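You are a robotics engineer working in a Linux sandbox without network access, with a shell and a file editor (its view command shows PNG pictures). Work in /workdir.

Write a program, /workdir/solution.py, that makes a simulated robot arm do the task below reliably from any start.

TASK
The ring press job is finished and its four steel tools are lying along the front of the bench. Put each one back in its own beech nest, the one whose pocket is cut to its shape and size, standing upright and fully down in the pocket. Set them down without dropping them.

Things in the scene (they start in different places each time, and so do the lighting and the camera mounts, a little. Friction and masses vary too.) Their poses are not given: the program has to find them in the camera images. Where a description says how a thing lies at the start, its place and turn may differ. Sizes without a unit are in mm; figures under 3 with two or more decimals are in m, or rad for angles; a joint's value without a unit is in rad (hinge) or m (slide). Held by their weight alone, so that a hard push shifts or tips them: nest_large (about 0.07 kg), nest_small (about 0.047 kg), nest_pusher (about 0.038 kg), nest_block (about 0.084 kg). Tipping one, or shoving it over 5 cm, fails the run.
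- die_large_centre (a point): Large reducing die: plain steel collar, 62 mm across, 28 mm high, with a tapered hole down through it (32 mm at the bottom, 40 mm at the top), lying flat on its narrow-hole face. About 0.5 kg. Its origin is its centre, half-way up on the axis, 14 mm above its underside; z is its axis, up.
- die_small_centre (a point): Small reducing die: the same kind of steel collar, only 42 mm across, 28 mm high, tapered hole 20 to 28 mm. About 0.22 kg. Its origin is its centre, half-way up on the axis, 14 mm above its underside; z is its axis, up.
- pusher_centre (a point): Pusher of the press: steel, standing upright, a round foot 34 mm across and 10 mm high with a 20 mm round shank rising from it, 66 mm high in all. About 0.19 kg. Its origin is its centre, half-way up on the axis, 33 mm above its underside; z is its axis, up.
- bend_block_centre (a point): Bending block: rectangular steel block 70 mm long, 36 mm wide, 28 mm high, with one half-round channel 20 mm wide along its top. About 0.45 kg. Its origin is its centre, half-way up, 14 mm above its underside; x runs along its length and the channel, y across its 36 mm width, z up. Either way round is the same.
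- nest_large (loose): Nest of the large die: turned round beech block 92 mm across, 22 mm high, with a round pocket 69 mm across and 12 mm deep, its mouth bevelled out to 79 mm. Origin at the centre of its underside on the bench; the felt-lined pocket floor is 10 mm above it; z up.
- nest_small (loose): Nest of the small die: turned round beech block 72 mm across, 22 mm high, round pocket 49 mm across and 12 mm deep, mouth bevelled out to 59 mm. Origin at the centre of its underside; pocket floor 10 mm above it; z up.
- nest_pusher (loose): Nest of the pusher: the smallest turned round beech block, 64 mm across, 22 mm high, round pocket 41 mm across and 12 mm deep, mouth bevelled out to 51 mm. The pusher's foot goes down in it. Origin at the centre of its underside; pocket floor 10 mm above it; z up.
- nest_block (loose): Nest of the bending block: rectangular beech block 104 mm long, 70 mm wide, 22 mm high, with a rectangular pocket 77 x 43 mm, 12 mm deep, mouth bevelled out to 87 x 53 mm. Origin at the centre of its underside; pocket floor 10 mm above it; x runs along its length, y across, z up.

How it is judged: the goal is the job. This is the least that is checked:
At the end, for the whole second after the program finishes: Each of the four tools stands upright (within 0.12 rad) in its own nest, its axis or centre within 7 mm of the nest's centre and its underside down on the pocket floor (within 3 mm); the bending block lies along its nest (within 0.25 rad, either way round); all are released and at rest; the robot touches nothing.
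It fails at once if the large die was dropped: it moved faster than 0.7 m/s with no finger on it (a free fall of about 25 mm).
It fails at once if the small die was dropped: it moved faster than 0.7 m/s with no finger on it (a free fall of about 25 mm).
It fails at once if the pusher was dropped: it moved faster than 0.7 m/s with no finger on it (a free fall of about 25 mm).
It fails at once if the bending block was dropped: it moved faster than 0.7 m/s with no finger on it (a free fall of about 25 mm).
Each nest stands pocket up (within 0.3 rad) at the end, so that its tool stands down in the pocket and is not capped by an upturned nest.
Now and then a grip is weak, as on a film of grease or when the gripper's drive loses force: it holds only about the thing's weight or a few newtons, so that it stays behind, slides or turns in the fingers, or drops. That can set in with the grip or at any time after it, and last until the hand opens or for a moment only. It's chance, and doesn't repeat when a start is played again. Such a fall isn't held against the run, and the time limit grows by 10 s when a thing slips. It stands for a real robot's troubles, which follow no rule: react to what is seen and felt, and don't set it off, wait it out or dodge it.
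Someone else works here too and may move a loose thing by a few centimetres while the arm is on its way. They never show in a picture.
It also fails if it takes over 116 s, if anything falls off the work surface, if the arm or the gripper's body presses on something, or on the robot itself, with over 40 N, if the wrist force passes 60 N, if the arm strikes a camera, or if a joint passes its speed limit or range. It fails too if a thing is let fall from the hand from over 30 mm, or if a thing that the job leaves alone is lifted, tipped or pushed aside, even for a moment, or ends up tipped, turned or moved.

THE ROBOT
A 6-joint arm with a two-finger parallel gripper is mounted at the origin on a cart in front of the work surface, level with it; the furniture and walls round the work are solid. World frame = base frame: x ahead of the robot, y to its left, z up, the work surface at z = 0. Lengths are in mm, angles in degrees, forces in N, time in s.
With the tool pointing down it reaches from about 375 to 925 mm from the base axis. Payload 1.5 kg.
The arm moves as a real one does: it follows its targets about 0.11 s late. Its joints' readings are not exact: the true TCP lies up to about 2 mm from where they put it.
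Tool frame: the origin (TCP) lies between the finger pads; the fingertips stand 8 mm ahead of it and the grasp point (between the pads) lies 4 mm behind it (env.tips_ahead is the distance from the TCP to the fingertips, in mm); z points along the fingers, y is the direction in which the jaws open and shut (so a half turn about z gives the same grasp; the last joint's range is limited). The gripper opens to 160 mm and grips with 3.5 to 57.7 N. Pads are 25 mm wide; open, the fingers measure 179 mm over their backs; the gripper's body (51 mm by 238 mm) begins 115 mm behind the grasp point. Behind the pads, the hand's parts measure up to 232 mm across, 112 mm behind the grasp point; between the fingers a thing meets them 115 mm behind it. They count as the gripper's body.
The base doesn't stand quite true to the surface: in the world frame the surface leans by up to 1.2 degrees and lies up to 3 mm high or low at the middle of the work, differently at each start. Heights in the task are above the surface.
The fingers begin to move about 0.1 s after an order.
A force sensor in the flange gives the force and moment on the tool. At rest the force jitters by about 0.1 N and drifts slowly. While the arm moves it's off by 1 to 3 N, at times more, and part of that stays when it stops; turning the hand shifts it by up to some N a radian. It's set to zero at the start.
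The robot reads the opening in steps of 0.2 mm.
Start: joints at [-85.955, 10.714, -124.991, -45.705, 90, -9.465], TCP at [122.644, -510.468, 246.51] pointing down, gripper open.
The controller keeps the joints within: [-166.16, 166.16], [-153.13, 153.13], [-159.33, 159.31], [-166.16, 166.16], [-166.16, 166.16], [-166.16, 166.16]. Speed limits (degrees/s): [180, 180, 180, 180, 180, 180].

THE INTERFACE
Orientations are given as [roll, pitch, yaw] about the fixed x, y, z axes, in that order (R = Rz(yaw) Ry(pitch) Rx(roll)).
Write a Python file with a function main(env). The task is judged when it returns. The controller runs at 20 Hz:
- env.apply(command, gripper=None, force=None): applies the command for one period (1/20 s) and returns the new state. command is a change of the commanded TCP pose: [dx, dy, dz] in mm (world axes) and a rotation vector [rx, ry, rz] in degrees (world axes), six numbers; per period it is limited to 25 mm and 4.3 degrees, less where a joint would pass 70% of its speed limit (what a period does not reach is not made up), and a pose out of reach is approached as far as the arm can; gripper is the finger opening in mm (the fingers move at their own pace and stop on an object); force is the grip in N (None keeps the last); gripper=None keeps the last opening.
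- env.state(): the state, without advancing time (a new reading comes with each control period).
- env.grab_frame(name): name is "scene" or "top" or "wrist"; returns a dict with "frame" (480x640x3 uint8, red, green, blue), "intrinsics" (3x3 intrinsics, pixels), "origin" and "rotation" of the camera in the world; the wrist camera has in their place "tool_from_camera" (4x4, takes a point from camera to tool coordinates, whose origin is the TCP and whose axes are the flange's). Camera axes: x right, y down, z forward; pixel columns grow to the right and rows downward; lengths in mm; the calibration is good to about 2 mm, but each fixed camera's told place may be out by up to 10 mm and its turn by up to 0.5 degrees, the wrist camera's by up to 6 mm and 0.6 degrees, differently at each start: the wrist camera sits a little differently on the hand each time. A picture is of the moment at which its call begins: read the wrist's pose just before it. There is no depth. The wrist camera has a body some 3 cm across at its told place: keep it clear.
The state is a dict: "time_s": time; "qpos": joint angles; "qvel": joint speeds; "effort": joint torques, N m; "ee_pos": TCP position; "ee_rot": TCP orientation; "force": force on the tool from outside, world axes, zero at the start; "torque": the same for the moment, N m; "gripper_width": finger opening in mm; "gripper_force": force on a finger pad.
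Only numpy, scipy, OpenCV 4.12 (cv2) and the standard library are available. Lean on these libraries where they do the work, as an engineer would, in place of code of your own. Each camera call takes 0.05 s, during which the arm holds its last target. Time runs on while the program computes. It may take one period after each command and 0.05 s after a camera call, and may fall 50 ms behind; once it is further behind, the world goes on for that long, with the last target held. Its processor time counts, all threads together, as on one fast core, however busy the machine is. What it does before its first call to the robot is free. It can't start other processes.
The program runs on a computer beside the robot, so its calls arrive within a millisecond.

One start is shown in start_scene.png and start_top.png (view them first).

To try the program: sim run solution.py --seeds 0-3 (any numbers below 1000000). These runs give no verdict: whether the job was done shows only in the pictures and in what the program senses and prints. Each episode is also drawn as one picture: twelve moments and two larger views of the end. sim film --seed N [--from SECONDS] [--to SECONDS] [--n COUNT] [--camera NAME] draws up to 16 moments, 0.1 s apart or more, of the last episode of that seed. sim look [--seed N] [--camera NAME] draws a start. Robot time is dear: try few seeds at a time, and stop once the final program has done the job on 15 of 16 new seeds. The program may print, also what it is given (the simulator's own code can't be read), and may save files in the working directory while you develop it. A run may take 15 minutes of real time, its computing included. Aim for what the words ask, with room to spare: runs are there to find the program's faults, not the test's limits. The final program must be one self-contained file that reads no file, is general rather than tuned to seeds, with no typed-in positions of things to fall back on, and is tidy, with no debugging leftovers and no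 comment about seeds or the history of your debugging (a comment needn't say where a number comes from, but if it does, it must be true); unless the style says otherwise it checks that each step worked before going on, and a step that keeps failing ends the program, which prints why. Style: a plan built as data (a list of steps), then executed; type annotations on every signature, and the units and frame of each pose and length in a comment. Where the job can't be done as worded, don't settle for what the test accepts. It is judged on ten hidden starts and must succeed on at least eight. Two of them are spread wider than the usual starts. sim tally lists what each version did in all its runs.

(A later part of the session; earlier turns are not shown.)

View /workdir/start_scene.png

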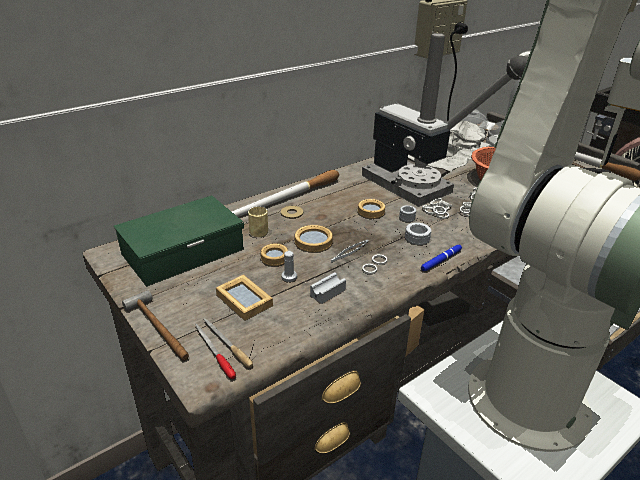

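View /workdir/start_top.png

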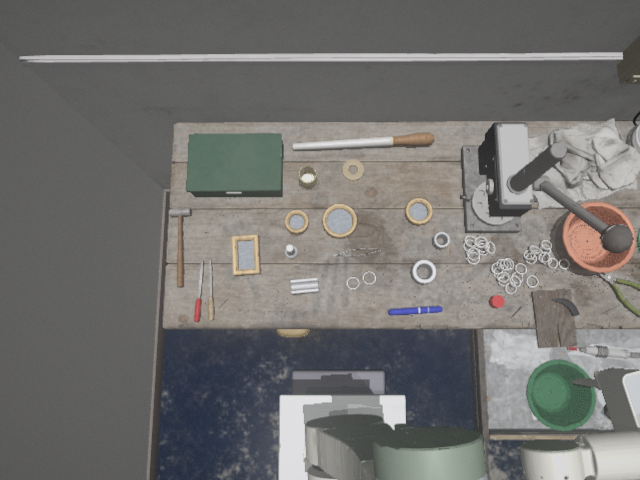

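```bash
cd /workdir; cat -n solution.py | sed -n '1,75p;395,480p'; echo ......; cat -n solution.py | sed -n '480,720p'
```

```bash
cd /workdir; cat -n solution.py | sed -n '720,1200p'
```

```text
     1	"""Put the four press tools back into their beech nests.
     2	
     3	The top camera finds the tools, the nests and the clutter roughly. The wrist camera, calibrated
     4	on the finger pads and on the things themselves, then measures each thing just before it is
     5	needed, by fitting the outline of its known shape to the picture. All fitting is done on
     6	log(red / blue), in which steel is cool, beech is warm and shadows vanish.
     7	
     8	Lengths are in mm, angles in degrees, forces in N and times in s. The world frame is the robot's
     9	base frame; the hand frame is the robot's tool frame. A thing's own frame has its origin at the
    10	centre of its underside, with z up.
    11	"""
    12	from __future__ import annotations
    13	
    14	import itertools
    15	from collections import Counter
    16	from dataclasses import dataclass, field, replace
    17	from functools import cached_property
    18	from typing import Any, Callable, Optional, Sequence
    19	
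    20	import cv2
    21	import numpy as np
    22	from scipy import ndimage
    23	from scipy.optimize import least_squares
    24	from scipy.spatial.transform import Rotation
    25	
    26	Array = np.ndarray
    27	Pose = np.ndarray  # 4x4 rigid transform, translation in mm
    28	State = dict[str, Any]  # one reading of the robot
    29	
    30	PERIOD = 0.05  # s, one control period
    31	REACH = (385.0, 900.0)  # mm from the base axis, hand pointing down
    32	TURN_SPEED = 70.0  # deg/s
    33	TURN_RANGE = 148.0  # deg of hand yaw either way from the middle of the last joint's range
    34	WRIST_OFFSET = 88.0  # mm from the plane of the arm to the TCP
    35	TRAVEL_SPEED, CARRY_SPEED, NEAR_SPEED, TOUCH_SPEED = 280.0, 150.0, 22.0, 8.0  # mm/s
    36	GRIP_FORCE = 40.0  # N
    37	BUMP_FORCE = 14.0  # N, a change that stops a move which should touch nothing
    38	TOUCH_FORCE = 2.8  # N, a rise that shows a tool has landed
    39	JAW_GAP = 8.0  # mm between each open pad and the tool
    40	TIPS = 8.0  # mm along hand z from the TCP to the fingertips
    41	GRIP_DEPTH = 12.0  # mm of a tool's top that the fingers cover
    42	POCKET_FLOOR = 10.0  # mm above a nest's underside
    43	CARRY_HEIGHT = 37.0  # mm from the bench to a carried tool: over a nest even if the tool slides
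    44	LAST_STRETCH = 90.0  # mm: this near its goal, a tool is carried on even in a weak grip
    45	TRAVEL_HEIGHT = 100.0  # mm from the bench to the tips of the empty hand
    46	SURVEY_HEIGHT = 260.0  # mm, world z of the TCP
    47	TALL = 250.0  # mm, height assumed for bulky things
    48	CELL = 2.5  # mm, side of a cell of the bench map
    49	MAP_CENTRE, MAP_HALF = (560.0, 0.0), (350.0, 560.0)  # mm, world x, y: the reach in front
    50	TOP_CONTRAST, WRIST_CONTRAST = 0.12, 0.2  # log(red / blue) from the bench down to steel
    51	SWELL = 0.3  # pixels by which glare or shade may make a whole outline look larger or smaller
    52	ATTEMPTS = 5  # per tool
    53	
    54	
    55	class Setback(Exception):
    56	    """A step did not work."""
    57	
    58	
    59	# ---------------------------------------------------------------------------- geometry
    60	
    61	def pose_of(position: Sequence[float], angles: Sequence[float] = (0, 0, 0)) -> Pose:
    62	    """Pose from a position (mm) and roll, pitch, yaw (deg)."""
    63	    pose = np.eye(4)
    64	    pose[:3, :3] = Rotation.from_euler("xyz", angles, degrees=True).as_matrix()
    65	    pose[:3, 3] = position
    66	    return pose
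    67	
    68	
    69	def twist(change: Sequence[float]) -> Pose:
    70	    """Pose from a shift (mm) followed by a rotation vector (deg), six numbers."""
    71	    pose = np.eye(4)
    72	    pose[:3, :3] = cv2.Rodrigues(np.radians(np.asarray(change[3:], float)))[0]
    73	    pose[:3, 3] = change[:3]
    74	    return pose
    75	
   395	        change = least_squares(lambda trial: np.r_[tempered(misfits(trial), max(reach / 4, 0.7)), trial],
   396	                               change, method="lm", max_nfev=5 * (len(change) + 1), ftol=1e-3).x
   397	    matched = int(np.sum(np.abs(misfits(change)) < 1.3))
   398	    return Fit(pose_at(change), matched, max(sum(e.telling for e in edges) - matched, 0),
   399	               sum(e.visible for e in edges))
   400	
   401	
   402	def template(view: View, shape: Shape, pose: Pose) -> tuple[Array, Array]:
   403	    """The tones a thing at a world pose would give, and the pixels on and just round it."""
   404	    body = view.cover(pose, shape.solids) > 0
   405	    tones = body * np.float32(shape.tone)
   406	    tones[view.window(shape, pose)] = -1 if shape.tone > 0 else 0
   407	    border = max(2, round(np.sqrt(body.sum()) / 7))
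   408	    return tones, cv2.dilate(body.astype(np.uint8), disc(border)) > 0
   409	
   410	
   411	def likeness(view: View, shape: Shape, pose: Pose) -> float:
   412	    """Correlation between the view and the look of a thing at a world pose; 0 if faint."""
   413	    tones, near = template(view, shape, pose)
   414	    area = near.sum()
   415	    near &= view.hidden == 0
   416	    if near.sum() < 30 + 0.2 * area:
   417	        return 0.0
   418	    (model, shared), (_, picture) = np.cov(tones[near], view.tone[near])
   419	    return float(shared / np.sqrt(model * picture)) if shared > 0.4 * model + 1e-6 else 0.0
   420	
   421	
   422	def disc(radius: float) -> Array:
   423	    """A round structuring element, radius in pixels."""
   424	    return cv2.getStructuringElement(cv2.MORPH_ELLIPSE, (2 * round(radius) + 1,) * 2)
   425	
   426	
   427	def candidates(view: View, shape: Shape, stances: Sequence[Pose], half: Sequence[float],
   428	               count: int) -> list[Pose]:
   429	    """The likeliest world poses of a thing: any of the stances, shifted by up to half (mm)."""
   430	    centre = transform(stances[0], np.array([0, 0, shape.height / 2]))
   431	    margin = max(shape.radius, shape.height) + 15
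   432	    plan = view.overhead(centre, np.add(half, margin), CELL)
   433	    picture = np.minimum(plan.tone, 1.0 if shape.tone > 0 else 0.2) * (plan.hidden == 0)
   434	    edge = int(margin / CELL)
   435	    row, column = np.array(picture.shape) // 2
   436	    patch = np.s_[row - edge:row + edge + 1, column - edge:column + edge + 1]
   437	    peaks = []
   438	    for stance in stances:
   439	        tones, near = template(plan, shape, stance)
   440	        kernel = ((tones - tones[near].mean()) * near)[patch]
   441	        match = cv2.matchTemplate(picture, kernel / np.linalg.norm(kernel), cv2.TM_CCORR)
   442	        for _ in range(count):
   443	            _, value, _, spot = cv2.minMaxLoc(match)
   444	            cv2.circle(match, spot, 6, -1e3, -1)
   445	            shift = CELL * np.array([spot[1] + edge - row, spot[0] + edge - column, 0])
   446	            peaks.append((value, pose_of(shift) @ stance))
   447	    peaks.sort(key=lambda peak: -peak[0])
   448	    chosen: list[Pose] = []
   449	    for _, pose in peaks:
   450	        if len(chosen) < count and sum(np.linalg.norm(pose[:3, 3] - other[:3, 3]) < 20
   451	                                       for other in chosen) < 2:
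   452	            chosen.append(pose)
   453	    return chosen
   454	
   455	
   456	def headings(shape: Shape, pose: Pose) -> list[Pose]:
   457	    """The world pose turned about its own z to every heading that looks different."""
   458	    return [pose @ twist([0, 0, 0, 0, 0, yaw]) for yaw in range(0, 1 if shape.is_round else 180, 12)]
   459	
   460	
   461	# ---------------------------------------------------------------------------- the arm
   462	
   463	class Arm:
   464	    """Smooth, watched moves of the hand, in the world frame."""
   465	
   466	    def __init__(self, env: Any) -> None:
   467	        self.env = env
   468	        self.state: State = env.state()
   469	        self.target = self.pose  # where the hand has been told to be
   470	        self.held_width: Optional[float] = None  # mm, the opening while a tool is held
   471	
   472	    @property
   473	    def pose(self) -> Pose:
   474	        return pose_of(self.state["ee_pos"], self.state["ee_rot"])
   475	
   476	    @property
   477	    def force(self) -> Array:
   478	        return np.array(self.state["force"])
   479	
   480	    @property
......
   480	    @property
   481	    def opening(self) -> float:
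   482	        return float(self.state["gripper_width"])
   483	
   484	    @property
   485	    def grip_is_weak(self) -> bool:
   486	        return self.held_width is not None and self.state["gripper_force"] < 0.9 * GRIP_FORCE
   487	
   488	    def send(self, goal: Pose, trim: Sequence[float] = (0,) * 6) -> None:
   489	        """Spend one period going to goal; trim (mm, deg) corrects a standing error."""
   490	        self.state = self.env.apply((difference(goal, self.target) + trim).tolist())
   491	        self.target = goal
   492	
   493	    def jaws(self, opening: float, force: Optional[float] = None) -> None:
   494	        """Order a finger opening (mm) without waiting for it."""
   495	        self.state = self.env.apply([0.0] * 6, gripper=float(opening), force=force)
   496	
   497	    def wait_for_jaws(self) -> None:
   498	        """Wait until the fingers have stopped."""
   499	        openings = []
   500	        while len(openings) < 5 or (np.ptp(openings[-3:]) > 0.25 and len(openings) < 40):
   501	            self.send(self.target)
   502	            openings.append(self.opening)
   503	
   504	    def check_hold(self) -> None:
   505	        """Give up the move if the fingers have closed past the tool they held."""
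   506	        if self.held_width is None:
   507	            return
   508	        if self.opening < self.held_width - 3:
   509	            self.held_width = None
   510	            raise Setback("it slipped out of the fingers")
   511	
   512	    def follow(self, path: Array, speed: float) -> None:
   513	        """Move along rows of hand coordinates at up to speed (mm/s), touching nothing."""
   514	        steps = np.diff(path, axis=0)
   515	        times = np.r_[0, np.cumsum(np.maximum(np.linalg.norm(steps[:, :3], axis=1) / speed,
   516	                                              np.linalg.norm(steps[:, 3:], axis=1) / TURN_SPEED) + 1e-6)]
   517	        ramp = np.hanning(7 if speed <= NEAR_SPEED else 11)[1:-1]
   518	        ticks = np.arange(2 - len(ramp), times[-1] / PERIOD + len(ramp)) * PERIOD
   519	        track = np.transpose([np.convolve(np.interp(ticks, times, axis), ramp / ramp.sum(), "valid")
   520	                              for axis in path.T])
   521	        recent = [self.force]
   522	        for row in track:
   523	            self.send(pose_of(row[:3], row[3:]))
   524	            self.check_hold()
   525	            if self.grip_is_weak and np.linalg.norm(row[:2] - track[-1, :2]) > LAST_STRETCH:
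   526	                raise Setback("the grip has gone weak")
   527	            if np.linalg.norm(self.force - np.median(recent[-12:], axis=0)) > BUMP_FORCE:
   528	                self.send(raised(self.pose, 2))
   529	                raise Setback("the hand bumped into something")
   530	            recent.append(self.force)
   531	
   532	    def move(self, goal: Pose, speed: float) -> None:
   533	        """Move straight to goal at up to speed (mm/s)."""
   534	        self.follow(np.array([coordinates(self.target), coordinates(goal)]), speed)
   535	
   536	    def settle(self, tolerance: float = 0.8) -> None:
   537	        """Let the hand come to rest within tolerance (mm) of its target."""
   538	        for tick in range(20):
   539	            error = difference(self.target, self.pose)
   540	            if tick >= 3 and np.abs(self.state["qvel"]).max() < 1.0 and \
   541	                    np.linalg.norm(error[:3]) < tolerance and np.linalg.norm(error[3:]) < tolerance / 3:
   542	                return
   543	            self.send(self.target, 0.15 * error * (tick >= 3))
   544	            self.check_hold()
   545	
   546	    def feel_down(self, landing: Pose) -> float:
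   547	        """Creep down to where a held tool should land, and a little past, until it is felt to.
   548	
   549	        Gives how far (mm) above that world hand pose the hand stopped.
   550	        """
   551	        rest, waited = self.force[2], 0
   552	        while waited < 3:
   553	            gap = self.target[2, 3] - landing[2, 3]
   554	            brisk = 2 if gap > 2 else 1  # the force reading is rougher at the higher speed
   555	            if self.force[2] - rest > TOUCH_FORCE * brisk:
   556	                break
   557	            waited += gap < -5
   558	            self.send(raised(self.target, -PERIOD * TOUCH_SPEED * brisk * (not waited)))
   559	            self.check_hold()
   560	        stop = raised(self.target, self.pose[2, 3] - self.target[2, 3])
   561	        for _ in range(3):
   562	            self.send(stop)
   563	        return float(stop[2, 3] - landing[2, 3])
   564	
   565	
   566	def difference(goal: Pose, start: Pose) -> Array:
   567	    """Shift (mm) and rotation vector (deg), in world axes, that take start to goal."""
   568	    turn = Rotation.from_matrix(goal[:3, :3] @ start[:3, :3].T).as_rotvec(degrees=True)
   569	    return np.r_[goal[:3, 3] - start[:3, 3], turn]
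   570	
   571	
   572	# ---------------------------------------------------------------------------- the bench
   573	
   574	@dataclass
   575	class Bench:
   576	    """What is known of the bench and of what lies on it."""
   577	    surface: Pose = field(default_factory=lambda: np.eye(4))  # world frame, z along its normal
   578	    poses: dict[Shape, Pose] = field(default_factory=dict)  # world frame
   579	    clutter: Array = field(default_factory=lambda: np.zeros(0))  # mm above the bench, per map cell
   580	
   581	    def heights_of(self, points: Array) -> Array:
   582	        """Heights (mm) above the bench of points (mm, world)."""
   583	        return (points - self.surface[:3, 3]) @ self.surface[:3, 2]
   584	
   585	    def standing(self, position: Sequence[float], yaw: float = 0.0) -> Pose:
   586	        """World pose of a thing upright on the bench at x, y (mm, world)."""
   587	        pose = self.surface @ twist([0, 0, 0, 0, 0, yaw])
   588	        pose[:3, 3] = (position[0], position[1], 0)
   589	        return raised(pose, -self.heights_of(pose[:3, 3]))
   590	
   591	    def flattened(self, pose: Pose) -> Pose:
   592	        """The world pose stood upright on the bench."""
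   593	        return self.standing(pose[:2, 3], np.degrees(np.arctan2(pose[1, 0], pose[0, 0])))
   594	
   595	    def relief(self, *left_out: Shape) -> Array:
   596	        """Map of the height (mm above the bench) of everything but the things left out."""
   597	        heights = self.clutter.copy()
   598	        for shape, pose in self.poses.items():
   599	            if shape not in left_out:
   600	                points = transform(pose, np.vstack(shape.solids))
   601	                corners = cv2.convexHull(cells_of(points)[:, ::-1].astype(np.int32))
   602	                top = float(self.heights_of(points).max())
   603	                heights = np.maximum(heights, cv2.fillConvexPoly(np.zeros_like(heights), corners, top))
   604	        return heights
   605	
   606	
   607	def cells_of(points: Array) -> Array:
   608	    """Row and column in the bench map of points (mm, world)."""
   609	    cells = np.round((points[..., :2] - MAP_CENTRE + MAP_HALF) / CELL).astype(int)
   610	    return np.clip(cells, 0, np.round(2 * np.array(MAP_HALF) / CELL).astype(int))
   611	
   612	
   613	def look_up(heights: Array, points: Array) -> Array:
   614	    """The values of a bench map under points (mm, world)."""
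   615	    cells = cells_of(points)
   616	    return heights[cells[..., 0], cells[..., 1]]
   617	
   618	
   619	def widened(heights: Array, margin: float) -> Array:
   620	    """A bench map with everything on it grown by margin (mm)."""
   621	    return cv2.dilate(heights, disc(margin / CELL))
   622	
   623	
   624	def map_clutter(frame: Array, view: View, things: Array) -> Array:
   625	    """Map of the height (mm) to allow for whatever the top view shows besides the things.
   626	
   627	    A picture from above gives no heights, so each patch that is not bench-coloured is taken to
   628	    be as high as a thing of its width can stand, and a bulky one to be too high to pass over.
   629	    """
   630	    def plan(image: Array) -> Array:
   631	        return replace(view, tone=image.astype(np.float32)).overhead(
   632	            (*MAP_CENTRE, 5), MAP_HALF, CELL).tone
   633	
   634	    colour = np.log(cv2.GaussianBlur(frame.astype(np.float32) + 4, (0, 0), 0.8))
   635	    warm = plan(colour[..., 0] - colour[..., 2])
   636	    green = plan(colour[..., 1] - (colour[..., 0] + colour[..., 2]) / 2)
   637	    light = plan(colour.mean(axis=2))
   638	    warm, green, light = (layer - np.median(middle_of(layer)) for layer in (warm, green, light))
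   639	    tinted = np.hypot(np.maximum(warm, 0) / 0.125, green / 0.027) > 1
   640	    tinted = cv2.morphologyEx(tinted.astype(np.uint8), cv2.MORPH_OPEN, np.ones((2, 2)))
   641	    glint = (light > 0.25) & (cv2.dilate(tinted, disc(4)) > 0)
   642	    odd = cv2.morphologyEx(tinted | glint, cv2.MORPH_CLOSE, disc(2)) | (warm < -0.06)
   643	    columns = odd.shape[1]
   644	    front_edge = np.argmax(odd[:, columns // 4:-columns // 4].mean(axis=1) < 0.25)
   645	    odd[:front_edge] = 0
   646	    odd[plan(things) > 0.5] = 0
   647	    heights = 8 * cv2.morphologyEx(odd, cv2.MORPH_OPEN, np.ones((2, 2))).astype(np.float32)
   648	    for width, height in ((12, 22), (27, 40), (37, 85)):
   649	        heights[cv2.morphologyEx(odd, cv2.MORPH_OPEN, disc(width / 2 / CELL - 0.5)) > 0] = height
   650	    solid = cv2.morphologyEx(odd, cv2.MORPH_CLOSE, disc(2))
   651	    heights[cv2.morphologyEx(solid, cv2.MORPH_OPEN, disc(52 / CELL)) > 0] = TALL
   652	    heights[:front_edge] = 1  # nothing to hit there, but no place to carry a tool over
   653	    return heights
   654	
   655	
   656	def middle_of(plan: Array) -> Array:
   657	    """The middle part of a bench map, which is mostly bare bench."""
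   658	    rows, columns = plan.shape
   659	    return plan[rows // 4:-rows // 4, columns // 4:-columns // 4]
   660	
   661	
   662	class Room:
   663	    """Rates how near the hand comes to the things in a map of heights."""
   664	
   665	    def __init__(self, bench: Bench, heights: Array) -> None:
   666	        self.bench = bench
   667	        self.layers = [(widened(heights, margin), weight)
   668	                       for margin, weight in ((2.5, 30), (7.5, 6), (15, 1), (25, 0.3))]
   669	
   670	    def crowding(self, hand: Pose, points: Array) -> float:
   671	        """Cost of the hand's points (mm, hand frame) being in or near things; 0 if far off."""
   672	        points = transform(hand, points)
   673	        clear = np.maximum(self.bench.heights_of(points) - 3, 0)
   674	        return sum(weight * np.sqrt(np.sum(look_up(layer, points) > clear))
   675	                   for layer, weight in self.layers)
   676	
   677	    def cost(self, hand: Pose, opening: float) -> float:
   678	        """Cost of working at a world hand pose with the fingers open to opening (mm)."""
   679	        turn = abs(coordinates(hand)[5] - neutral_yaw(hand[:3, 3]))
   680	        if turn > TURN_RANGE:
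   681	            return np.inf
   682	        return self.crowding(hand, np.vstack([finger_points(opening), BODY_POINTS])) + (turn / 90) ** 2
   683	
   684	
   685	# ---------------------------------------------------------------------------- the steps
   686	
   687	ON_BENCH = (15, 15, 2, 0, 0, 8)  # mm and deg: doubt in the pose of a thing that stands flat
   688	IN_HAND = (2, 2, 3, 4, 4, 2)  # the same for a tool in the fingers
   689	ANYHOW = (10, 10, 10, 15, 15, 15)  # the same for a tool that has fallen
   690	
   691	
   692	class Worker:
   693	    """The steps of the plan. Each checks its own result and raises Setback if it is bad."""
   694	
   695	    def __init__(self, env: Any) -> None:
   696	        self.env = env
   697	        self.arm = Arm(env)
   698	        self.bench = Bench()
   699	        self.mount = np.eye(4)  # wrist camera, hand frame
   700	        self.wrist_level = 0.0  # warmth of the bench in the wrist camera
   701	        self.grip = Grip(0, 0)
   702	        self.in_hand = np.eye(4)  # held tool, hand frame
   703	        self.turn = 0  # deg, nest frame: yaw at which the held tool is to be seated
   704	        self.fallen: set[Shape] = set()  # tools that do not stand flat on the bench
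   705	        self.vantages: list[Pose] = []  # world hand poses from which all the things are seen
   706	        self.seated: set[Job] = set()
   707	
   708	    # ---- looking
   709	
   710	    def wrist_view(self, shot: State, state: State) -> View:
   711	        """A wrist picture taken in this state, with the hand's own parts hidden."""
   712	        hand = pose_of(state["ee_pos"], state["ee_rot"])
   713	        tone = np.clip((warmth(shot["frame"]) - self.wrist_level) / WRIST_CONTRAST, -1.1, 1.5)
   714	        view = View(tone, np.array(shot["intrinsics"]), hand @ self.mount, np.zeros(tone.shape, np.uint8))
   715	        half = state["gripper_width"] / 2
   716	        parts = [lattice((-40, 10), (-130, 130), (-118, -112))]
   717	        for side in (1, -1):
   718	            parts.append(np.vstack([lattice((-14, 14), (side * (half - 1), side * (half + 11)), (TIPS + 1,)),
   719	                                    lattice((-16, 16), (side * (half - 1), side * (half + 16)), (-118,))]))
   720	        return view.without(view.cover(hand, parts))
```

```text
   720	        return view.without(view.cover(hand, parts))
   721	
   722	    def snap(self) -> tuple[State, State]:
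   723	        """Bring the hand to rest and take a wrist picture; also gives the robot's state."""
   724	        self.arm.settle(2.0)
   725	        state = self.arm.state = self.env.state()
   726	        return self.env.grab_frame("wrist"), state
   727	
   728	    def look(self) -> View:
   729	        return self.wrist_view(*self.snap())
   730	
   731	    def picture_of(self, shape: Shape, view: View) -> View:
   732	        """The view with everything hidden that could be taken for a tool, if shape is one."""
   733	        if shape not in NESTS:
   734	            for other, pose in self.bench.poses.items():
   735	                if other is not shape:
   736	                    view = view.without(view.window(other, pose) if other in NESTS
   737	                                        else view.cover(pose, other.solids))
   738	        return view
   739	
   740	    def behind(self, view: View, tool: Shape, pose: Pose) -> View:
   741	        """The view with a tool at a world pose hidden, for looking at the nest beneath it."""
   742	        return view.without(cv2.dilate(view.cover(pose, tool.solids), disc(3)))
   743	
   744	    def search(self, view: View, shape: Shape, near: Pose, half: Sequence[float]) -> Optional[Fit]:
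   745	        """Find a thing standing on the bench within half (mm, x and y) of a world pose."""
   746	        fits = [refine([view], shape, self.bench.flattened(pose), ON_BENCH)
   747	                for pose in candidates(view, shape, headings(shape, self.bench.flattened(near)), half, 3)]
   748	        rated = [(fit.support + likeness(view, shape, fit.pose), fit) for fit in fits if fit.holds()]
   749	        rating, best = max(rated, key=lambda pair: pair[0], default=(0.0, None))
   750	        return best if rating > 1.45 else None
   751	
   752	    def locate(self, view: View, shape: Shape, half: float = 70.0) -> bool:
   753	        """Update the pose of a thing that stands on the bench, up to half (mm) from where it was."""
   754	        view = self.picture_of(shape, view)
   755	        known = self.bench.flattened(self.bench.poses[shape])
   756	        fit = refine([view], shape, known, ON_BENCH)
   757	        if not fit.holds() or fit.support < 0.5 or likeness(view, shape, fit.pose) < 0.6:
   758	            fit = self.search(view, shape, known, (half, half))
   759	        if fit is not None:
   760	            self.bench.poses[shape] = fit.pose
   761	        return fit is not None
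   762	
   763	    def note_neighbours(self, view: View, job: Job) -> None:
   764	        """Follow any of the other loose things in plain view that has been moved."""
   765	        for other in JOBS:
   766	            if other is not job and other not in self.seated:
   767	                for shape in (other.nest, other.tool):
   768	                    edges = find_edges(view, shape, self.bench.poses[shape], 3)
   769	                    if edges.visible > 0.6 * edges.total > 1.2 * len(edges.points):
   770	                        self.locate(view, shape)
   771	
   772	    # ---- moving
   773	
   774	    def travel(self, goal: Pose, tool: Optional[Shape] = None) -> None:
   775	        """Go to a world hand pose, round or over whatever is in the way, with a tool or empty."""
   776	        arm, bench = self.arm, self.bench
   777	        start, end = coordinates(arm.target), coordinates(goal)
   778	        heights = bench.relief(*([tool] if tool else []))
   779	        points = finger_points(arm.opening)  # mm, hand frame: what hangs lowest
   780	        if tool:
   781	            underside = transform(self.in_hand, np.vstack(tool.solids))
   782	            underside[:, 2] = underside[:, 2].max()
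   783	            points = np.vstack([points, underside, underside * (0.5, 0.5, 1)])
   784	        share = np.linspace(0, 1, int(np.linalg.norm(end[:2] - start[:2]) / 8) + 12)
   785	        path = start + share[:, None] * (end - start)
   786	        path[:, :2] = self.route(path[:, :2], heights, tool)
   787	
   788	        room = Room(bench, heights)
   789	        neutral = neutral_yaw(path)
   790	        options = []
   791	        for timing in (share, np.minimum(2 * share, 1), np.maximum(2 * share - 1, 0)):
   792	            last_joint = np.interp(timing, (0, 1), (start[5] - neutral[0], end[5] - neutral[-1]))
   793	            option = np.c_[path[:, :5], neutral + last_joint]
   794	            options.append((sum(room.crowding(pose_of(row[:3], row[3:]), BODY_POINTS)
   795	                                for row in option[::3]), option))
   796	        path = min(options, key=lambda pair: pair[0])[1]
   797	
   798	        below = widened(np.minimum(heights, TRAVEL_HEIGHT), 5 if tool else 15)
   799	        lift = np.zeros(len(path))
   800	        for index, row in enumerate(path):
   801	            spots = transform(pose_of(row[:3], row[3:]), points)
   802	            lift[index] = max(0.0, np.max(look_up(below, spots) + GRIP_DEPTH + 2 - bench.heights_of(spots)))
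   803	        path[:, 2] += ndimage.uniform_filter1d(ndimage.maximum_filter1d(lift, 11), 5)
   804	        speed = CARRY_SPEED if tool else TRAVEL_SPEED
   805	        if path[0, 2] > start[2] + 1:
   806	            arm.follow(np.array([start, path[0]]), speed)
   807	        arm.follow(path, speed)
   808	        if np.abs(path[-1] - end).max() > 1e-3:
   809	            arm.follow(np.array([path[-1], end]), speed / 2)
   810	
   811	    def route(self, line: Array, heights: Array, tool: Optional[Shape]) -> Array:
   812	        """The best of many bowed versions of a straight line (mm, world x, y).
   813	
   814	        A carried tool keeps clear of high things and, where it can, stays over bare bench.
   815	        """
   816	        chord = line[-1] - line[0]
   817	        across = np.array([-chord[1], chord[0]])
   818	        phase = np.linspace(0, np.pi, len(line))
   819	        bows = np.array([a * np.sin(phase) + b * np.sin(2 * phase)
   820	                         for a in np.linspace(-0.4, 0.4, 21) for b in np.linspace(-0.2, 0.2, 11)])
   821	        paths = line + bows[..., None] * across
   822	        toll = 1 + 50.0 * ~in_reach(paths)
   823	        toll += 20 * (look_up(heights, paths) >= TALL)
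   824	        if tool:
   825	            high = ndimage.distance_transform_edt(heights < CARRY_HEIGHT - GRIP_DEPTH) * CELL - tool.radius
   826	            anything = ndimage.distance_transform_edt(heights == 0) * CELL - tool.radius
   827	            toll += 20 * np.clip(1 - look_up(high, paths) / 30, 0, 2) ** 2
   828	            toll += 2 * np.clip(1 - look_up(anything, paths) / 12, 0, 2)
   829	        lengths = np.linalg.norm(np.gradient(paths, axis=1), axis=2)
   830	        return paths[np.argmin(np.sum(toll * lengths, axis=1))]
   831	
   832	    def rise(self, height: float) -> None:
   833	        """Go straight up, if need be, until the fingertips are height (mm) above the bench."""
   834	        short = height + TIPS - self.bench.heights_of(self.arm.target[:3, 3])
   835	        if short > 1:
   836	            self.arm.move(raised(self.arm.target, short), TRAVEL_SPEED / 2)
   837	
   838	    # ---- the steps
   839	
   840	    def scan(self, _: Optional[Job]) -> None:
   841	        """Find everything roughly from the top camera, and choose where to survey it from."""
   842	        shot = self.env.grab_frame("top")
   843	        self.top_frame, self.top = shot["frame"], self.top_view(shot)
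   844	        self.rough = self.find_all(self.top)
   845	        spots = np.array([pose[:2, 3] for pose in self.rough.values()])
   846	        middle, span = (spots.max(axis=0) + spots.min(axis=0)) / 2, np.ptp(spots, axis=0)
   847	        self.vantages = [pose_of((*(middle + span * offset), SURVEY_HEIGHT), (180, 0, yaw))
   848	                         for offset, yaw in (((0.0, -0.25), -35), ((0.1, 0.0), 0), ((0.0, 0.25), 40))]
   849	
   850	    def survey(self, _: Optional[Job]) -> None:
   851	        """Measure everything with the wrist camera, and map the clutter."""
   852	        shots = []
   853	        for vantage in self.vantages:
   854	            self.swing(vantage)
   855	            shots.append(self.snap())
   856	        self.bench.poses = dict(self.rough)
   857	        self.calibrate(shots)
   858	        self.chart(self.top_frame, self.top, self.rough)
   859	
   860	    def top_view(self, shot: State) -> View:
   861	        tone = warmth(shot["frame"])
   862	        view = View(tone, np.array(shot["intrinsics"]), pose_of(shot["origin"], shot["rotation"]),
   863	                    np.zeros(tone.shape, np.uint8))
   864	        level = np.median(middle_of(view.overhead((*MAP_CENTRE, 0), MAP_HALF, CELL).tone))
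   865	        return replace(view, tone=np.clip((tone - level) / TOP_CONTRAST, -1.1, 1.5))
   866	
   867	    def find_all(self, top: View) -> dict[Shape, Pose]:
   868	        """Rough world poses of all the things in the top view, each blanked out once it is found."""
   869	        found = {}
   870	        for shape in sorted(THINGS, key=lambda thing: (-thing.tone, -thing.radius)):
   871	            guesses = candidates(top, shape, headings(shape, pose_of((*MAP_CENTRE, 0))), MAP_HALF, 8)
   872	            fits = [refine([top], shape, guess, (15, 15, 0, 0, 0, 8), (3, 2)) for guess in guesses]
   873	            rating, found[shape] = max(((likeness(top, shape, fit.pose), fit.pose)
   874	                                        for fit in fits), key=lambda pair: pair[0])
   875	            if rating < 0.5:
   876	                raise Setback(f"the top camera does not show the {shape.name}")
   877	            top = replace(top, tone=top.tone * (top.cover(found[shape], shape.solids) == 0))
   878	        return found
   879	
   880	    def swing(self, goal: Pose) -> None:
   881	        """Move to a high world hand pose on an arc that keeps near the base."""
   882	        start, end = coordinates(self.arm.target), coordinates(goal)
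   883	        share = np.linspace(0, 1, 40)
   884	        path = start + share[:, None] * (end - start)
   885	        radius = np.linalg.norm(path[:, :2], axis=1, keepdims=True)
   886	        path[:, :2] *= np.maximum(radius, REACH[0] + 20) / radius
   887	        self.arm.follow(np.vstack([start, path[1:]]), TRAVEL_SPEED)
   888	
   889	    def calibrate(self, shots: Sequence[tuple[State, State]]) -> None:
   890	        """Solve for the wrist camera's mount, the bench's surface and the things' poses."""
   891	        told = np.array(shots[0][0]["tool_from_camera"])
   892	        frames = np.array([shot["frame"] for shot, _ in shots])
   893	        self.wrist_level = float(np.median(warmth(frames[:, :240:4, ::4])))
   894	        light = np.log(frames.mean(axis=3).max(axis=0).astype(np.float32) + 4)
   895	        dark = View(np.clip((light - np.median(light) + 0.6) / 0.6, -1.2, 0.3),
   896	                    np.array(shots[0][0]["intrinsics"]), told, np.zeros(light.shape, np.uint8))
   897	        rubber = pads(shots[0][1]["gripper_width"])
   898	        fit = max((refine([dark], rubber, pose_of(shift), (6, 6, 6, 0, 0, 0), (14, 8, 4, 3))
   899	                   for shift in ((0, 0, 0), (3, 3, 0), (3, -3, 0), (-3, 3, 0), (-3, -3, 0))),
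   900	                  key=lambda trial: trial.support)
   901	        if fit.support < 0.5:
   902	            raise Setback("the wrist camera does not show the finger pads")
   903	        pad_edges = find_edges(dark, rubber, fit.pose, 3)
   904	        self.mount = np.linalg.inv(fit.pose) @ told
   905	
   906	        views = [self.wrist_view(*shot) for shot in shots]
   907	        hands = [view.camera @ np.linalg.inv(self.mount) for view in views]
   908	        sightings = self.sight(views)
   909	        shapes = list(dict.fromkeys(shape for _, shape, _ in sightings))
   910	        if len(shapes) < 4:
   911	            raise Setback("the wrist camera shows too few of the things")
   912	        first_mount, first_poses = self.mount, dict(self.bench.poses)
   913	        doubt = np.r_[[4.0] * 3, [0.5] * 3, 4, 1, 1, np.tile((30, 30, 30, SWELL), len(shapes))]
   914	
   915	        def adopt(change: Array) -> None:
   916	            self.mount = first_mount @ twist(change[:6])
   917	            self.bench.surface = twist([*MAP_CENTRE, *change[6:9], 0])
   918	            for shape, (x, y, yaw, _) in zip(shapes, change[9:].reshape(-1, 4)):
   919	                self.bench.poses[shape] = self.bench.flattened(first_poses[shape] @ twist([x, y, 0, 0, 0, yaw]))
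   920	            dark.camera = self.mount
   921	            for view, hand in zip(views, hands):
   922	                view.camera = hand @ self.mount
   923	
   924	        def misfits(change: Array) -> Array:
   925	            adopt(change)
   926	            swells = dict(zip(shapes, change[12::4]))
   927	            pixels = np.concatenate([pad_edges.misfit(dark, np.eye(4))] + [
   928	                edges.misfit(view, self.bench.poses[shape]) + swells[shape] for view, shape, edges in sightings])
   929	            return np.r_[tempered(pixels, scale), change / doubt]
   930	
   931	        change = np.zeros(len(doubt))
   932	        for scale in (10.0, 1.0):
   933	            change = least_squares(misfits, change, method="lm", x_scale="jac", ftol=1e-3,
   934	                                   max_nfev=8 * len(doubt)).x
   935	        adopt(change)
   936	        self.bench.poses = {shape: self.bench.flattened(pose) for shape, pose in self.bench.poses.items()}
   937	
   938	    def sight(self, views: Sequence[View]) -> list[tuple[View, Shape, Edges]]:
   939	        """Find the things in the survey views; keep the sightings that agree with the last one."""
   940	        sightings = []
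   941	        for shape in THINGS:
   942	            seen = []
   943	            for view in views:
   944	                picture = self.picture_of(shape, view)
   945	                edges = find_edges(picture, shape, self.bench.poses[shape], 2)
   946	                if edges.visible > 0.35 * edges.total:
   947	                    fit = self.search(picture, shape, self.bench.poses[shape], (65, 65))
   948	                    if fit is not None:
   949	                        fit = refine([picture], shape, fit.pose, (15, 15, 10, 0, 0, 8), (3,))
   950	                        self.bench.poses[shape] = fit.pose
   951	                        seen.append((view, fit.pose, find_edges(picture, shape, fit.pose, 3)))
   952	            for view, pose, edges in seen:
   953	                change = np.linalg.inv(self.bench.poses[shape]) @ pose
   954	                if np.linalg.norm(change[:2, 3]) < 12:
   955	                    if change[0, 0] < 0:
   956	                        edges.points[:, :2] *= -1
   957	                    sightings.append((view, shape, edges))
   958	        return sightings
   959	
   960	    def chart(self, frame: Array, top: View, rough: dict[Shape, Pose]) -> None:
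   961	        """Line the top view up with the measured things and map the clutter from it."""
   962	        def misfits(change: Array) -> Array:
   963	            view = replace(top, camera=top.camera @ twist(change))
   964	            return np.r_[(view.project(measured) - top.project(seen)).ravel(),
   965	                         0.3 * change / (8, 8, 8, 0.4, 0.4, 0.4)]
   966	
   967	        seen = np.array([rough[shape][:3, 3] for shape in THINGS])
   968	        measured = np.array([self.bench.poses[shape][:3, 3] for shape in THINGS])
   969	        change = least_squares(misfits, np.zeros(6), loss="soft_l1", f_scale=0.3).x
   970	        things = sum(top.cover(rough[shape], shape.solids) for shape in THINGS)
   971	        self.bench.clutter = map_clutter(frame, replace(top, camera=top.camera @ twist(change)),
   972	                                         cv2.dilate(np.minimum(things, 1), disc(2)))
   973	
   974	    def hand_on(self, tool: Shape, grip: Grip) -> Pose:
   975	        """Pose of the hand in the frame of the tool it grips."""
   976	        return pose_of((0, 0, tool.height - GRIP_DEPTH + TIPS), (180, 0, grip.turn))
   977	
   978	    def seating(self, job: Job, room: Room, in_hand: Pose, width: float, yaw: float) -> tuple[float, int]:
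   979	        """The cheapest yaw (deg, nest frame) to seat a tool held at in_hand, and its cost.
   980	
   981	        width (mm) is that of the grip and yaw (deg, world) the hand's on the way there.
   982	        """
   983	        options = []
   984	        for turn in job.seatings:
   985	            hand = self.seat_pose(job, turn) @ np.linalg.inv(in_hand)
   986	            options.append((room.cost(hand, width + 2 * JAW_GAP) + abs(coordinates(hand)[5] - yaw) / 60, turn))
   987	        return min(options)
   988	
   989	    def seat_pose(self, job: Job, turn: float) -> Pose:
   990	        """World pose of the tool when it stands in its nest, at a yaw (deg, nest frame)."""
   991	        return self.bench.poses[job.nest] @ twist([0, 0, POCKET_FLOOR, 0, 0, turn])
   992	
   993	    def choose_grip(self, job: Job) -> Grip:
   994	        """The grip that leaves the hand most room, at the tool and at the nest."""
   995	        room = Room(self.bench, self.bench.relief(job.tool))
   996	        options = []
   997	        for grip in job.grips:
   998	            hand = self.bench.poses[job.tool] @ self.hand_on(job.tool, grip)
   999	            yaw = coordinates(hand)[5]
  1000	            turning = abs(yaw - coordinates(self.arm.target)[5]) / 200
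  1001	            options.append((room.cost(hand, grip.width + 2 * JAW_GAP) + grip.cost + turning, yaw, grip))
  1002	        options.sort(key=lambda option: option[0])
  1003	        return min(options[:8], key=lambda option: option[0] + self.seating(
  1004	            job, room, np.linalg.inv(self.hand_on(job.tool, option[2])), option[2].width, option[1])[0])[2]
  1005	
  1006	    def approach(self, job: Job) -> None:
  1007	        """Bring the open hand over the tool, until a fresh look shows that it is still there."""
  1008	        tool, arm = job.tool, self.arm
  1009	        for _ in range(4):
  1010	            self.grip = self.choose_grip(job)
  1011	            expected = self.bench.poses[tool]
  1012	            grasp = expected @ self.hand_on(tool, self.grip)
  1013	            if np.linalg.norm(grasp[:2, 3] - arm.target[:2, 3]) > 60:
  1014	                self.rise(TRAVEL_HEIGHT - 30)
  1015	            arm.jaws(self.grip.width + 2 * JAW_GAP, GRIP_FORCE)
  1016	            self.travel(grasp @ twist([0, 0, -GRIP_DEPTH - 28, 0, 0, 0]))
  1017	            arm.wait_for_jaws()
  1018	            view = self.look()
  1019	            self.note_neighbours(view, job)
  1020	            if tool in self.fallen:
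  1021	                fit = refine([self.picture_of(tool, view)], tool, expected, (4, 4, 1, 1, 1, 3))
  1022	                found = fit.holds(18)
  1023	                self.bench.poses[tool] = fit.pose if found else expected
  1024	            else:
  1025	                found = self.locate(view, tool)
  1026	            if not found:
  1027	                raise Setback("it is not where it was last seen")
  1028	            change = difference(self.bench.poses[tool], expected)
  1029	            if np.linalg.norm(change[:3]) < 6 and np.linalg.norm(change[3:]) < 5:
  1030	                return
  1031	        raise Setback("it does not keep still")
  1032	
  1033	    def pick(self, job: Job) -> None:
  1034	        """Grip the tool, lift it and see how it sits in the fingers."""
  1035	        tool, arm = job.tool, self.arm
  1036	        grasp = self.bench.poses[tool] @ self.hand_on(tool, self.grip)
  1037	        arm.move(grasp @ twist([0, 0, -GRIP_DEPTH - 4, 0, 0, 0]), 100)
  1038	        arm.move(grasp, NEAR_SPEED)
  1039	        arm.settle()
  1040	        arm.jaws(0, GRIP_FORCE)
  1041	        arm.wait_for_jaws()
  1042	        if abs(arm.opening - self.grip.width) > 2.5:
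  1043	            raise Setback(f"the fingers closed to {arm.opening:.0f} mm, not {self.grip.width:.0f} mm")
  1044	        arm.held_width = arm.opening
  1045	        self.in_hand = np.linalg.inv(self.hand_on(tool, self.grip))
  1046	        arm.move(raised(grasp, CARRY_HEIGHT), 70)
  1047	        if tool in self.fallen:
  1048	            self.fallen.remove(tool)
  1049	            upright = raised(self.bench.flattened(arm.target @ self.in_hand), CARRY_HEIGHT + 20)
  1050	            arm.move(upright @ np.linalg.inv(self.in_hand), 70)
  1051	        fit = refine([self.picture_of(tool, self.look())], tool, arm.pose @ self.in_hand, IN_HAND)
  1052	        change = difference(np.linalg.inv(arm.pose) @ fit.pose, self.in_hand)
  1053	        if fit.refuted or change[2] > 4 or np.linalg.norm(change[3:]) > 6:
  1054	            raise Setback("it slid or turned in the fingers")
  1055	        if arm.grip_is_weak:
  1056	            raise Setback("the grip has gone weak")
  1057	        self.in_hand[0, 3] += change[0]
  1058	
  1059	    def slide(self, job: Job, view: View) -> float:
  1060	        """How far (mm) the held tool has slid down in the fingers."""
  1061	        held = self.arm.pose @ self.in_hand
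  1062	        fit = refine([self.picture_of(job.tool, view)], job.tool, held, (0.3, 0.3, 8, 0, 0, 0), (14, 6, 3))
  1063	        if fit.refuted:
  1064	            raise Setback("it is not seen in the fingers as it was gripped")
  1065	        return float(held[2, 3] - fit.pose[2, 3]) if fit.holds(5) else 0.0
  1066	
  1067	    def carry(self, job: Job) -> None:
  1068	        """Take the tool over its nest, until a fresh look shows it right above the pocket."""
  1069	        arm = self.arm
  1070	        for _ in range(4):
  1071	            room = Room(self.bench, self.bench.relief(job.tool))
  1072	            self.turn = self.seating(job, room, self.in_hand, self.grip.width, coordinates(arm.target)[5])[1]
  1073	            above = raised(self.seat_pose(job, self.turn), CARRY_HEIGHT - POCKET_FLOOR)
  1074	            self.travel(above @ np.linalg.inv(self.in_hand), job.tool)
  1075	            view = self.look()
  1076	            if not self.locate(self.behind(view, job.tool, arm.pose @ self.in_hand), job.nest):
  1077	                self.travel(raised(arm.target @ twist([-70, 0, 0, 0, 0, 0]), 15), job.tool)
  1078	                view = self.look()
  1079	                if not self.locate(self.behind(view, job.tool, arm.pose @ self.in_hand), job.nest, 100):
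  1080	                    raise Setback(f"the {job.nest.name} is not where it was last seen")
  1081	            change = difference(self.seat_pose(job, self.turn), arm.pose @ self.in_hand)
  1082	            if np.linalg.norm(change[:2]) < 5 and np.linalg.norm(change[3:]) < 4:
  1083	                slide = self.slide(job, view)
  1084	                if slide > 2:
  1085	                    self.in_hand = self.in_hand @ twist([0, 0, -slide, 0, 0, 0])
  1086	                return
  1087	        raise Setback(f"it cannot be lined up with the {job.nest.name}")
  1088	
  1089	    def seat(self, job: Job) -> None:
  1090	        """Lower the tool until the pocket floor takes it, and let go."""
  1091	        arm = self.arm
  1092	        landing = self.seat_pose(job, self.turn) @ np.linalg.inv(self.in_hand)
  1093	        arm.move(raised(landing, 17), NEAR_SPEED)
  1094	        arm.settle()
  1095	        short = arm.feel_down(landing)
  1096	        if short > 3.5 and short - self.slide(job, self.look()) > 3.5:
  1097	            raise Setback(f"it met something {short:.0f} mm above the pocket floor")
  1098	        self.release(job, self.seat_pose(job, self.turn))
  1099	
  1100	    def release(self, job: Job, pose: Pose) -> None:
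  1101	        """Open the fingers on the tool, which stands at a world pose, and lift them clear."""
  1102	        self.arm.held_width = None
  1103	        self.bench.poses[job.tool] = pose
  1104	        self.arm.jaws(self.grip.width + 2 * JAW_GAP)
  1105	        self.arm.wait_for_jaws()
  1106	        self.arm.move(self.arm.target @ twist([0, 0, -GRIP_DEPTH - 35, 0, 0, 0]), 100)
  1107	
  1108	    def in_pocket(self, view: View, job: Job) -> bool:
  1109	        """Whether the view shows the tool upright in its pocket; if so the job is done."""
  1110	        seat = self.seat_pose(job, 0)
  1111	        if not self.locate(self.behind(view, job.tool, seat), job.nest):
  1112	            return False
  1113	        fit = refine([self.picture_of(job.tool, view)], job.tool, self.seat_pose(job, 0), (3, 3, 0, 0, 0, 4))
  1114	        offset = np.linalg.inv(self.bench.poses[job.nest]) @ fit.pose
  1115	        if fit.holds(12) and np.abs(offset[:2, 3]).max() < 4.5:
  1116	            self.bench.poses[job.tool] = fit.pose
  1117	            self.seated.add(job)
  1118	        return job in self.seated
  1119	
  1120	    def inspect(self, job: Job) -> None:
  1121	        """See that the tool stands in the pocket."""
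  1122	        if not self.in_pocket(self.look(), job):
  1123	            raise Setback("it is not down in its pocket")
  1124	
  1125	    def set_down(self, job: Job) -> None:
  1126	        """Empty the hand; a tool still in it is put on the nearest bare patch of bench."""
  1127	        arm, tool = self.arm, job.tool
  1128	        if arm.held_width is not None:
  1129	            short = CARRY_HEIGHT - self.bench.heights_of((arm.target @ self.in_hand)[:3, 3])
  1130	            if short > 1:
  1131	                arm.move(raised(arm.target, short), 50)
  1132	            held = arm.target @ self.in_hand
  1133	            spots = held[:3, 3] + lattice(np.arange(-200, 201, 5), np.arange(-200, 201, 5), (0,))
  1134	            bare = ndimage.distance_transform_edt(self.bench.relief(tool) == 0) * CELL
  1135	            cost = np.linalg.norm(spots - held[:3, 3], axis=1) + 1000 * ~in_reach(spots)
  1136	            cost += 20 * np.maximum(tool.radius + 12 - look_up(bare, spots), 0)
  1137	            place = self.bench.flattened(pose_of(spots[cost.argmin()] - held[:3, 3]) @ held)
  1138	            landing = place @ np.linalg.inv(self.in_hand)
  1139	            self.travel(raised(landing, CARRY_HEIGHT), tool)
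  1140	            arm.move(raised(landing, GRIP_DEPTH + 4), 60)
  1141	            arm.settle(2.0)
  1142	            arm.feel_down(landing)
  1143	            self.release(job, place)
  1144	        elif arm.opening < self.grip.width + JAW_GAP:
  1145	            self.release(job, self.bench.flattened(arm.pose @ np.linalg.inv(self.hand_on(tool, self.grip))))
  1146	
  1147	    def find_again(self, job: Job) -> None:
  1148	        """Find the tool, however it lies, and its nest: from near by, or else from the vantages."""
  1149	        tool, arm = job.tool, self.arm
  1150	        self.rise(TRAVEL_HEIGHT)
  1151	        arm.jaws(160)
  1152	        last = self.bench.flattened(self.bench.poses[tool])
  1153	        views = []
  1154	        inward = self.vantages[1][:2, 3] - last[:2, 3]
  1155	        for aside in (0, 70):
  1156	            place = last[:2, 3] + aside * inward / np.linalg.norm(inward)
  1157	            place *= max(1.0, REACH[0] / np.linalg.norm(place))
  1158	            hand = pose_of((*place, last[2, 3] + TRAVEL_HEIGHT + TIPS), (180, 0, coordinates(arm.target)[5]))
  1159	            arm.move(hand, TRAVEL_SPEED / 2)
  1160	            arm.wait_for_jaws()
  1161	            views.append(self.look())
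  1162	            if self.in_pocket(views[-1], job):
  1163	                return
  1164	            for nest in NESTS:
  1165	                self.locate(views[-1], nest, 40)
  1166	            if self.locate(views[-1], tool, 90):
  1167	                self.fallen.discard(tool)
  1168	                return
  1169	        if self.locate_fallen(views, tool):
  1170	            return
  1171	        self.rise(SURVEY_HEIGHT - 20)
  1172	        for vantage in self.vantages:
  1173	            self.swing(vantage)
  1174	            view = self.look()
  1175	            self.locate(view, job.nest, 300)
  1176	            if self.locate(view, tool, 300):
  1177	                self.fallen.discard(tool)
  1178	                return
  1179	        raise Setback("it is not seen standing or leaning anywhere")
  1180	
  1181	    def locate_fallen(self, views: Sequence[View], tool: Shape) -> bool:
  1182	        """Update the pose of a tool that leans or lies near where it was last."""
  1183	        last = self.bench.flattened(self.bench.poses[tool])
  1184	        pictures = [self.picture_of(tool, view) for view in views]
  1185	        leans = [twist([0, 0, 0, 0, 0, way]) @ twist([0, 0, 12, 0, 20, 0]) @ twist([0, 0, 0, 0, 0, -way])
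  1186	                 for way in range(0, 360, 60)]
  1187	        guesses = candidates(views[0], tool, headings(tool, raised(last, 12)), (80, 80), 4)
  1188	        fits = [refine(pictures, tool, guess @ twist([0, 0, -12, 0, 0, 0]) @ lean, ANYHOW, (20, 12, 6, 3))
  1189	                for guess in guesses for lean in leans]
  1190	        best = max(fits, key=lambda fit: fit.matched * fit.support)
  1191	        if not best.holds(40):
  1192	            return False
  1193	        self.bench.poses[tool] = best.pose
  1194	        self.fallen.add(tool)
  1195	        return True
  1196	
  1197	    def withdraw(self, _: Optional[Job]) -> None:
  1198	        """Leave the hand at rest, well above everything."""
  1199	        self.rise(TRAVEL_HEIGHT + 30)
  1200	        self.arm.settle()
```

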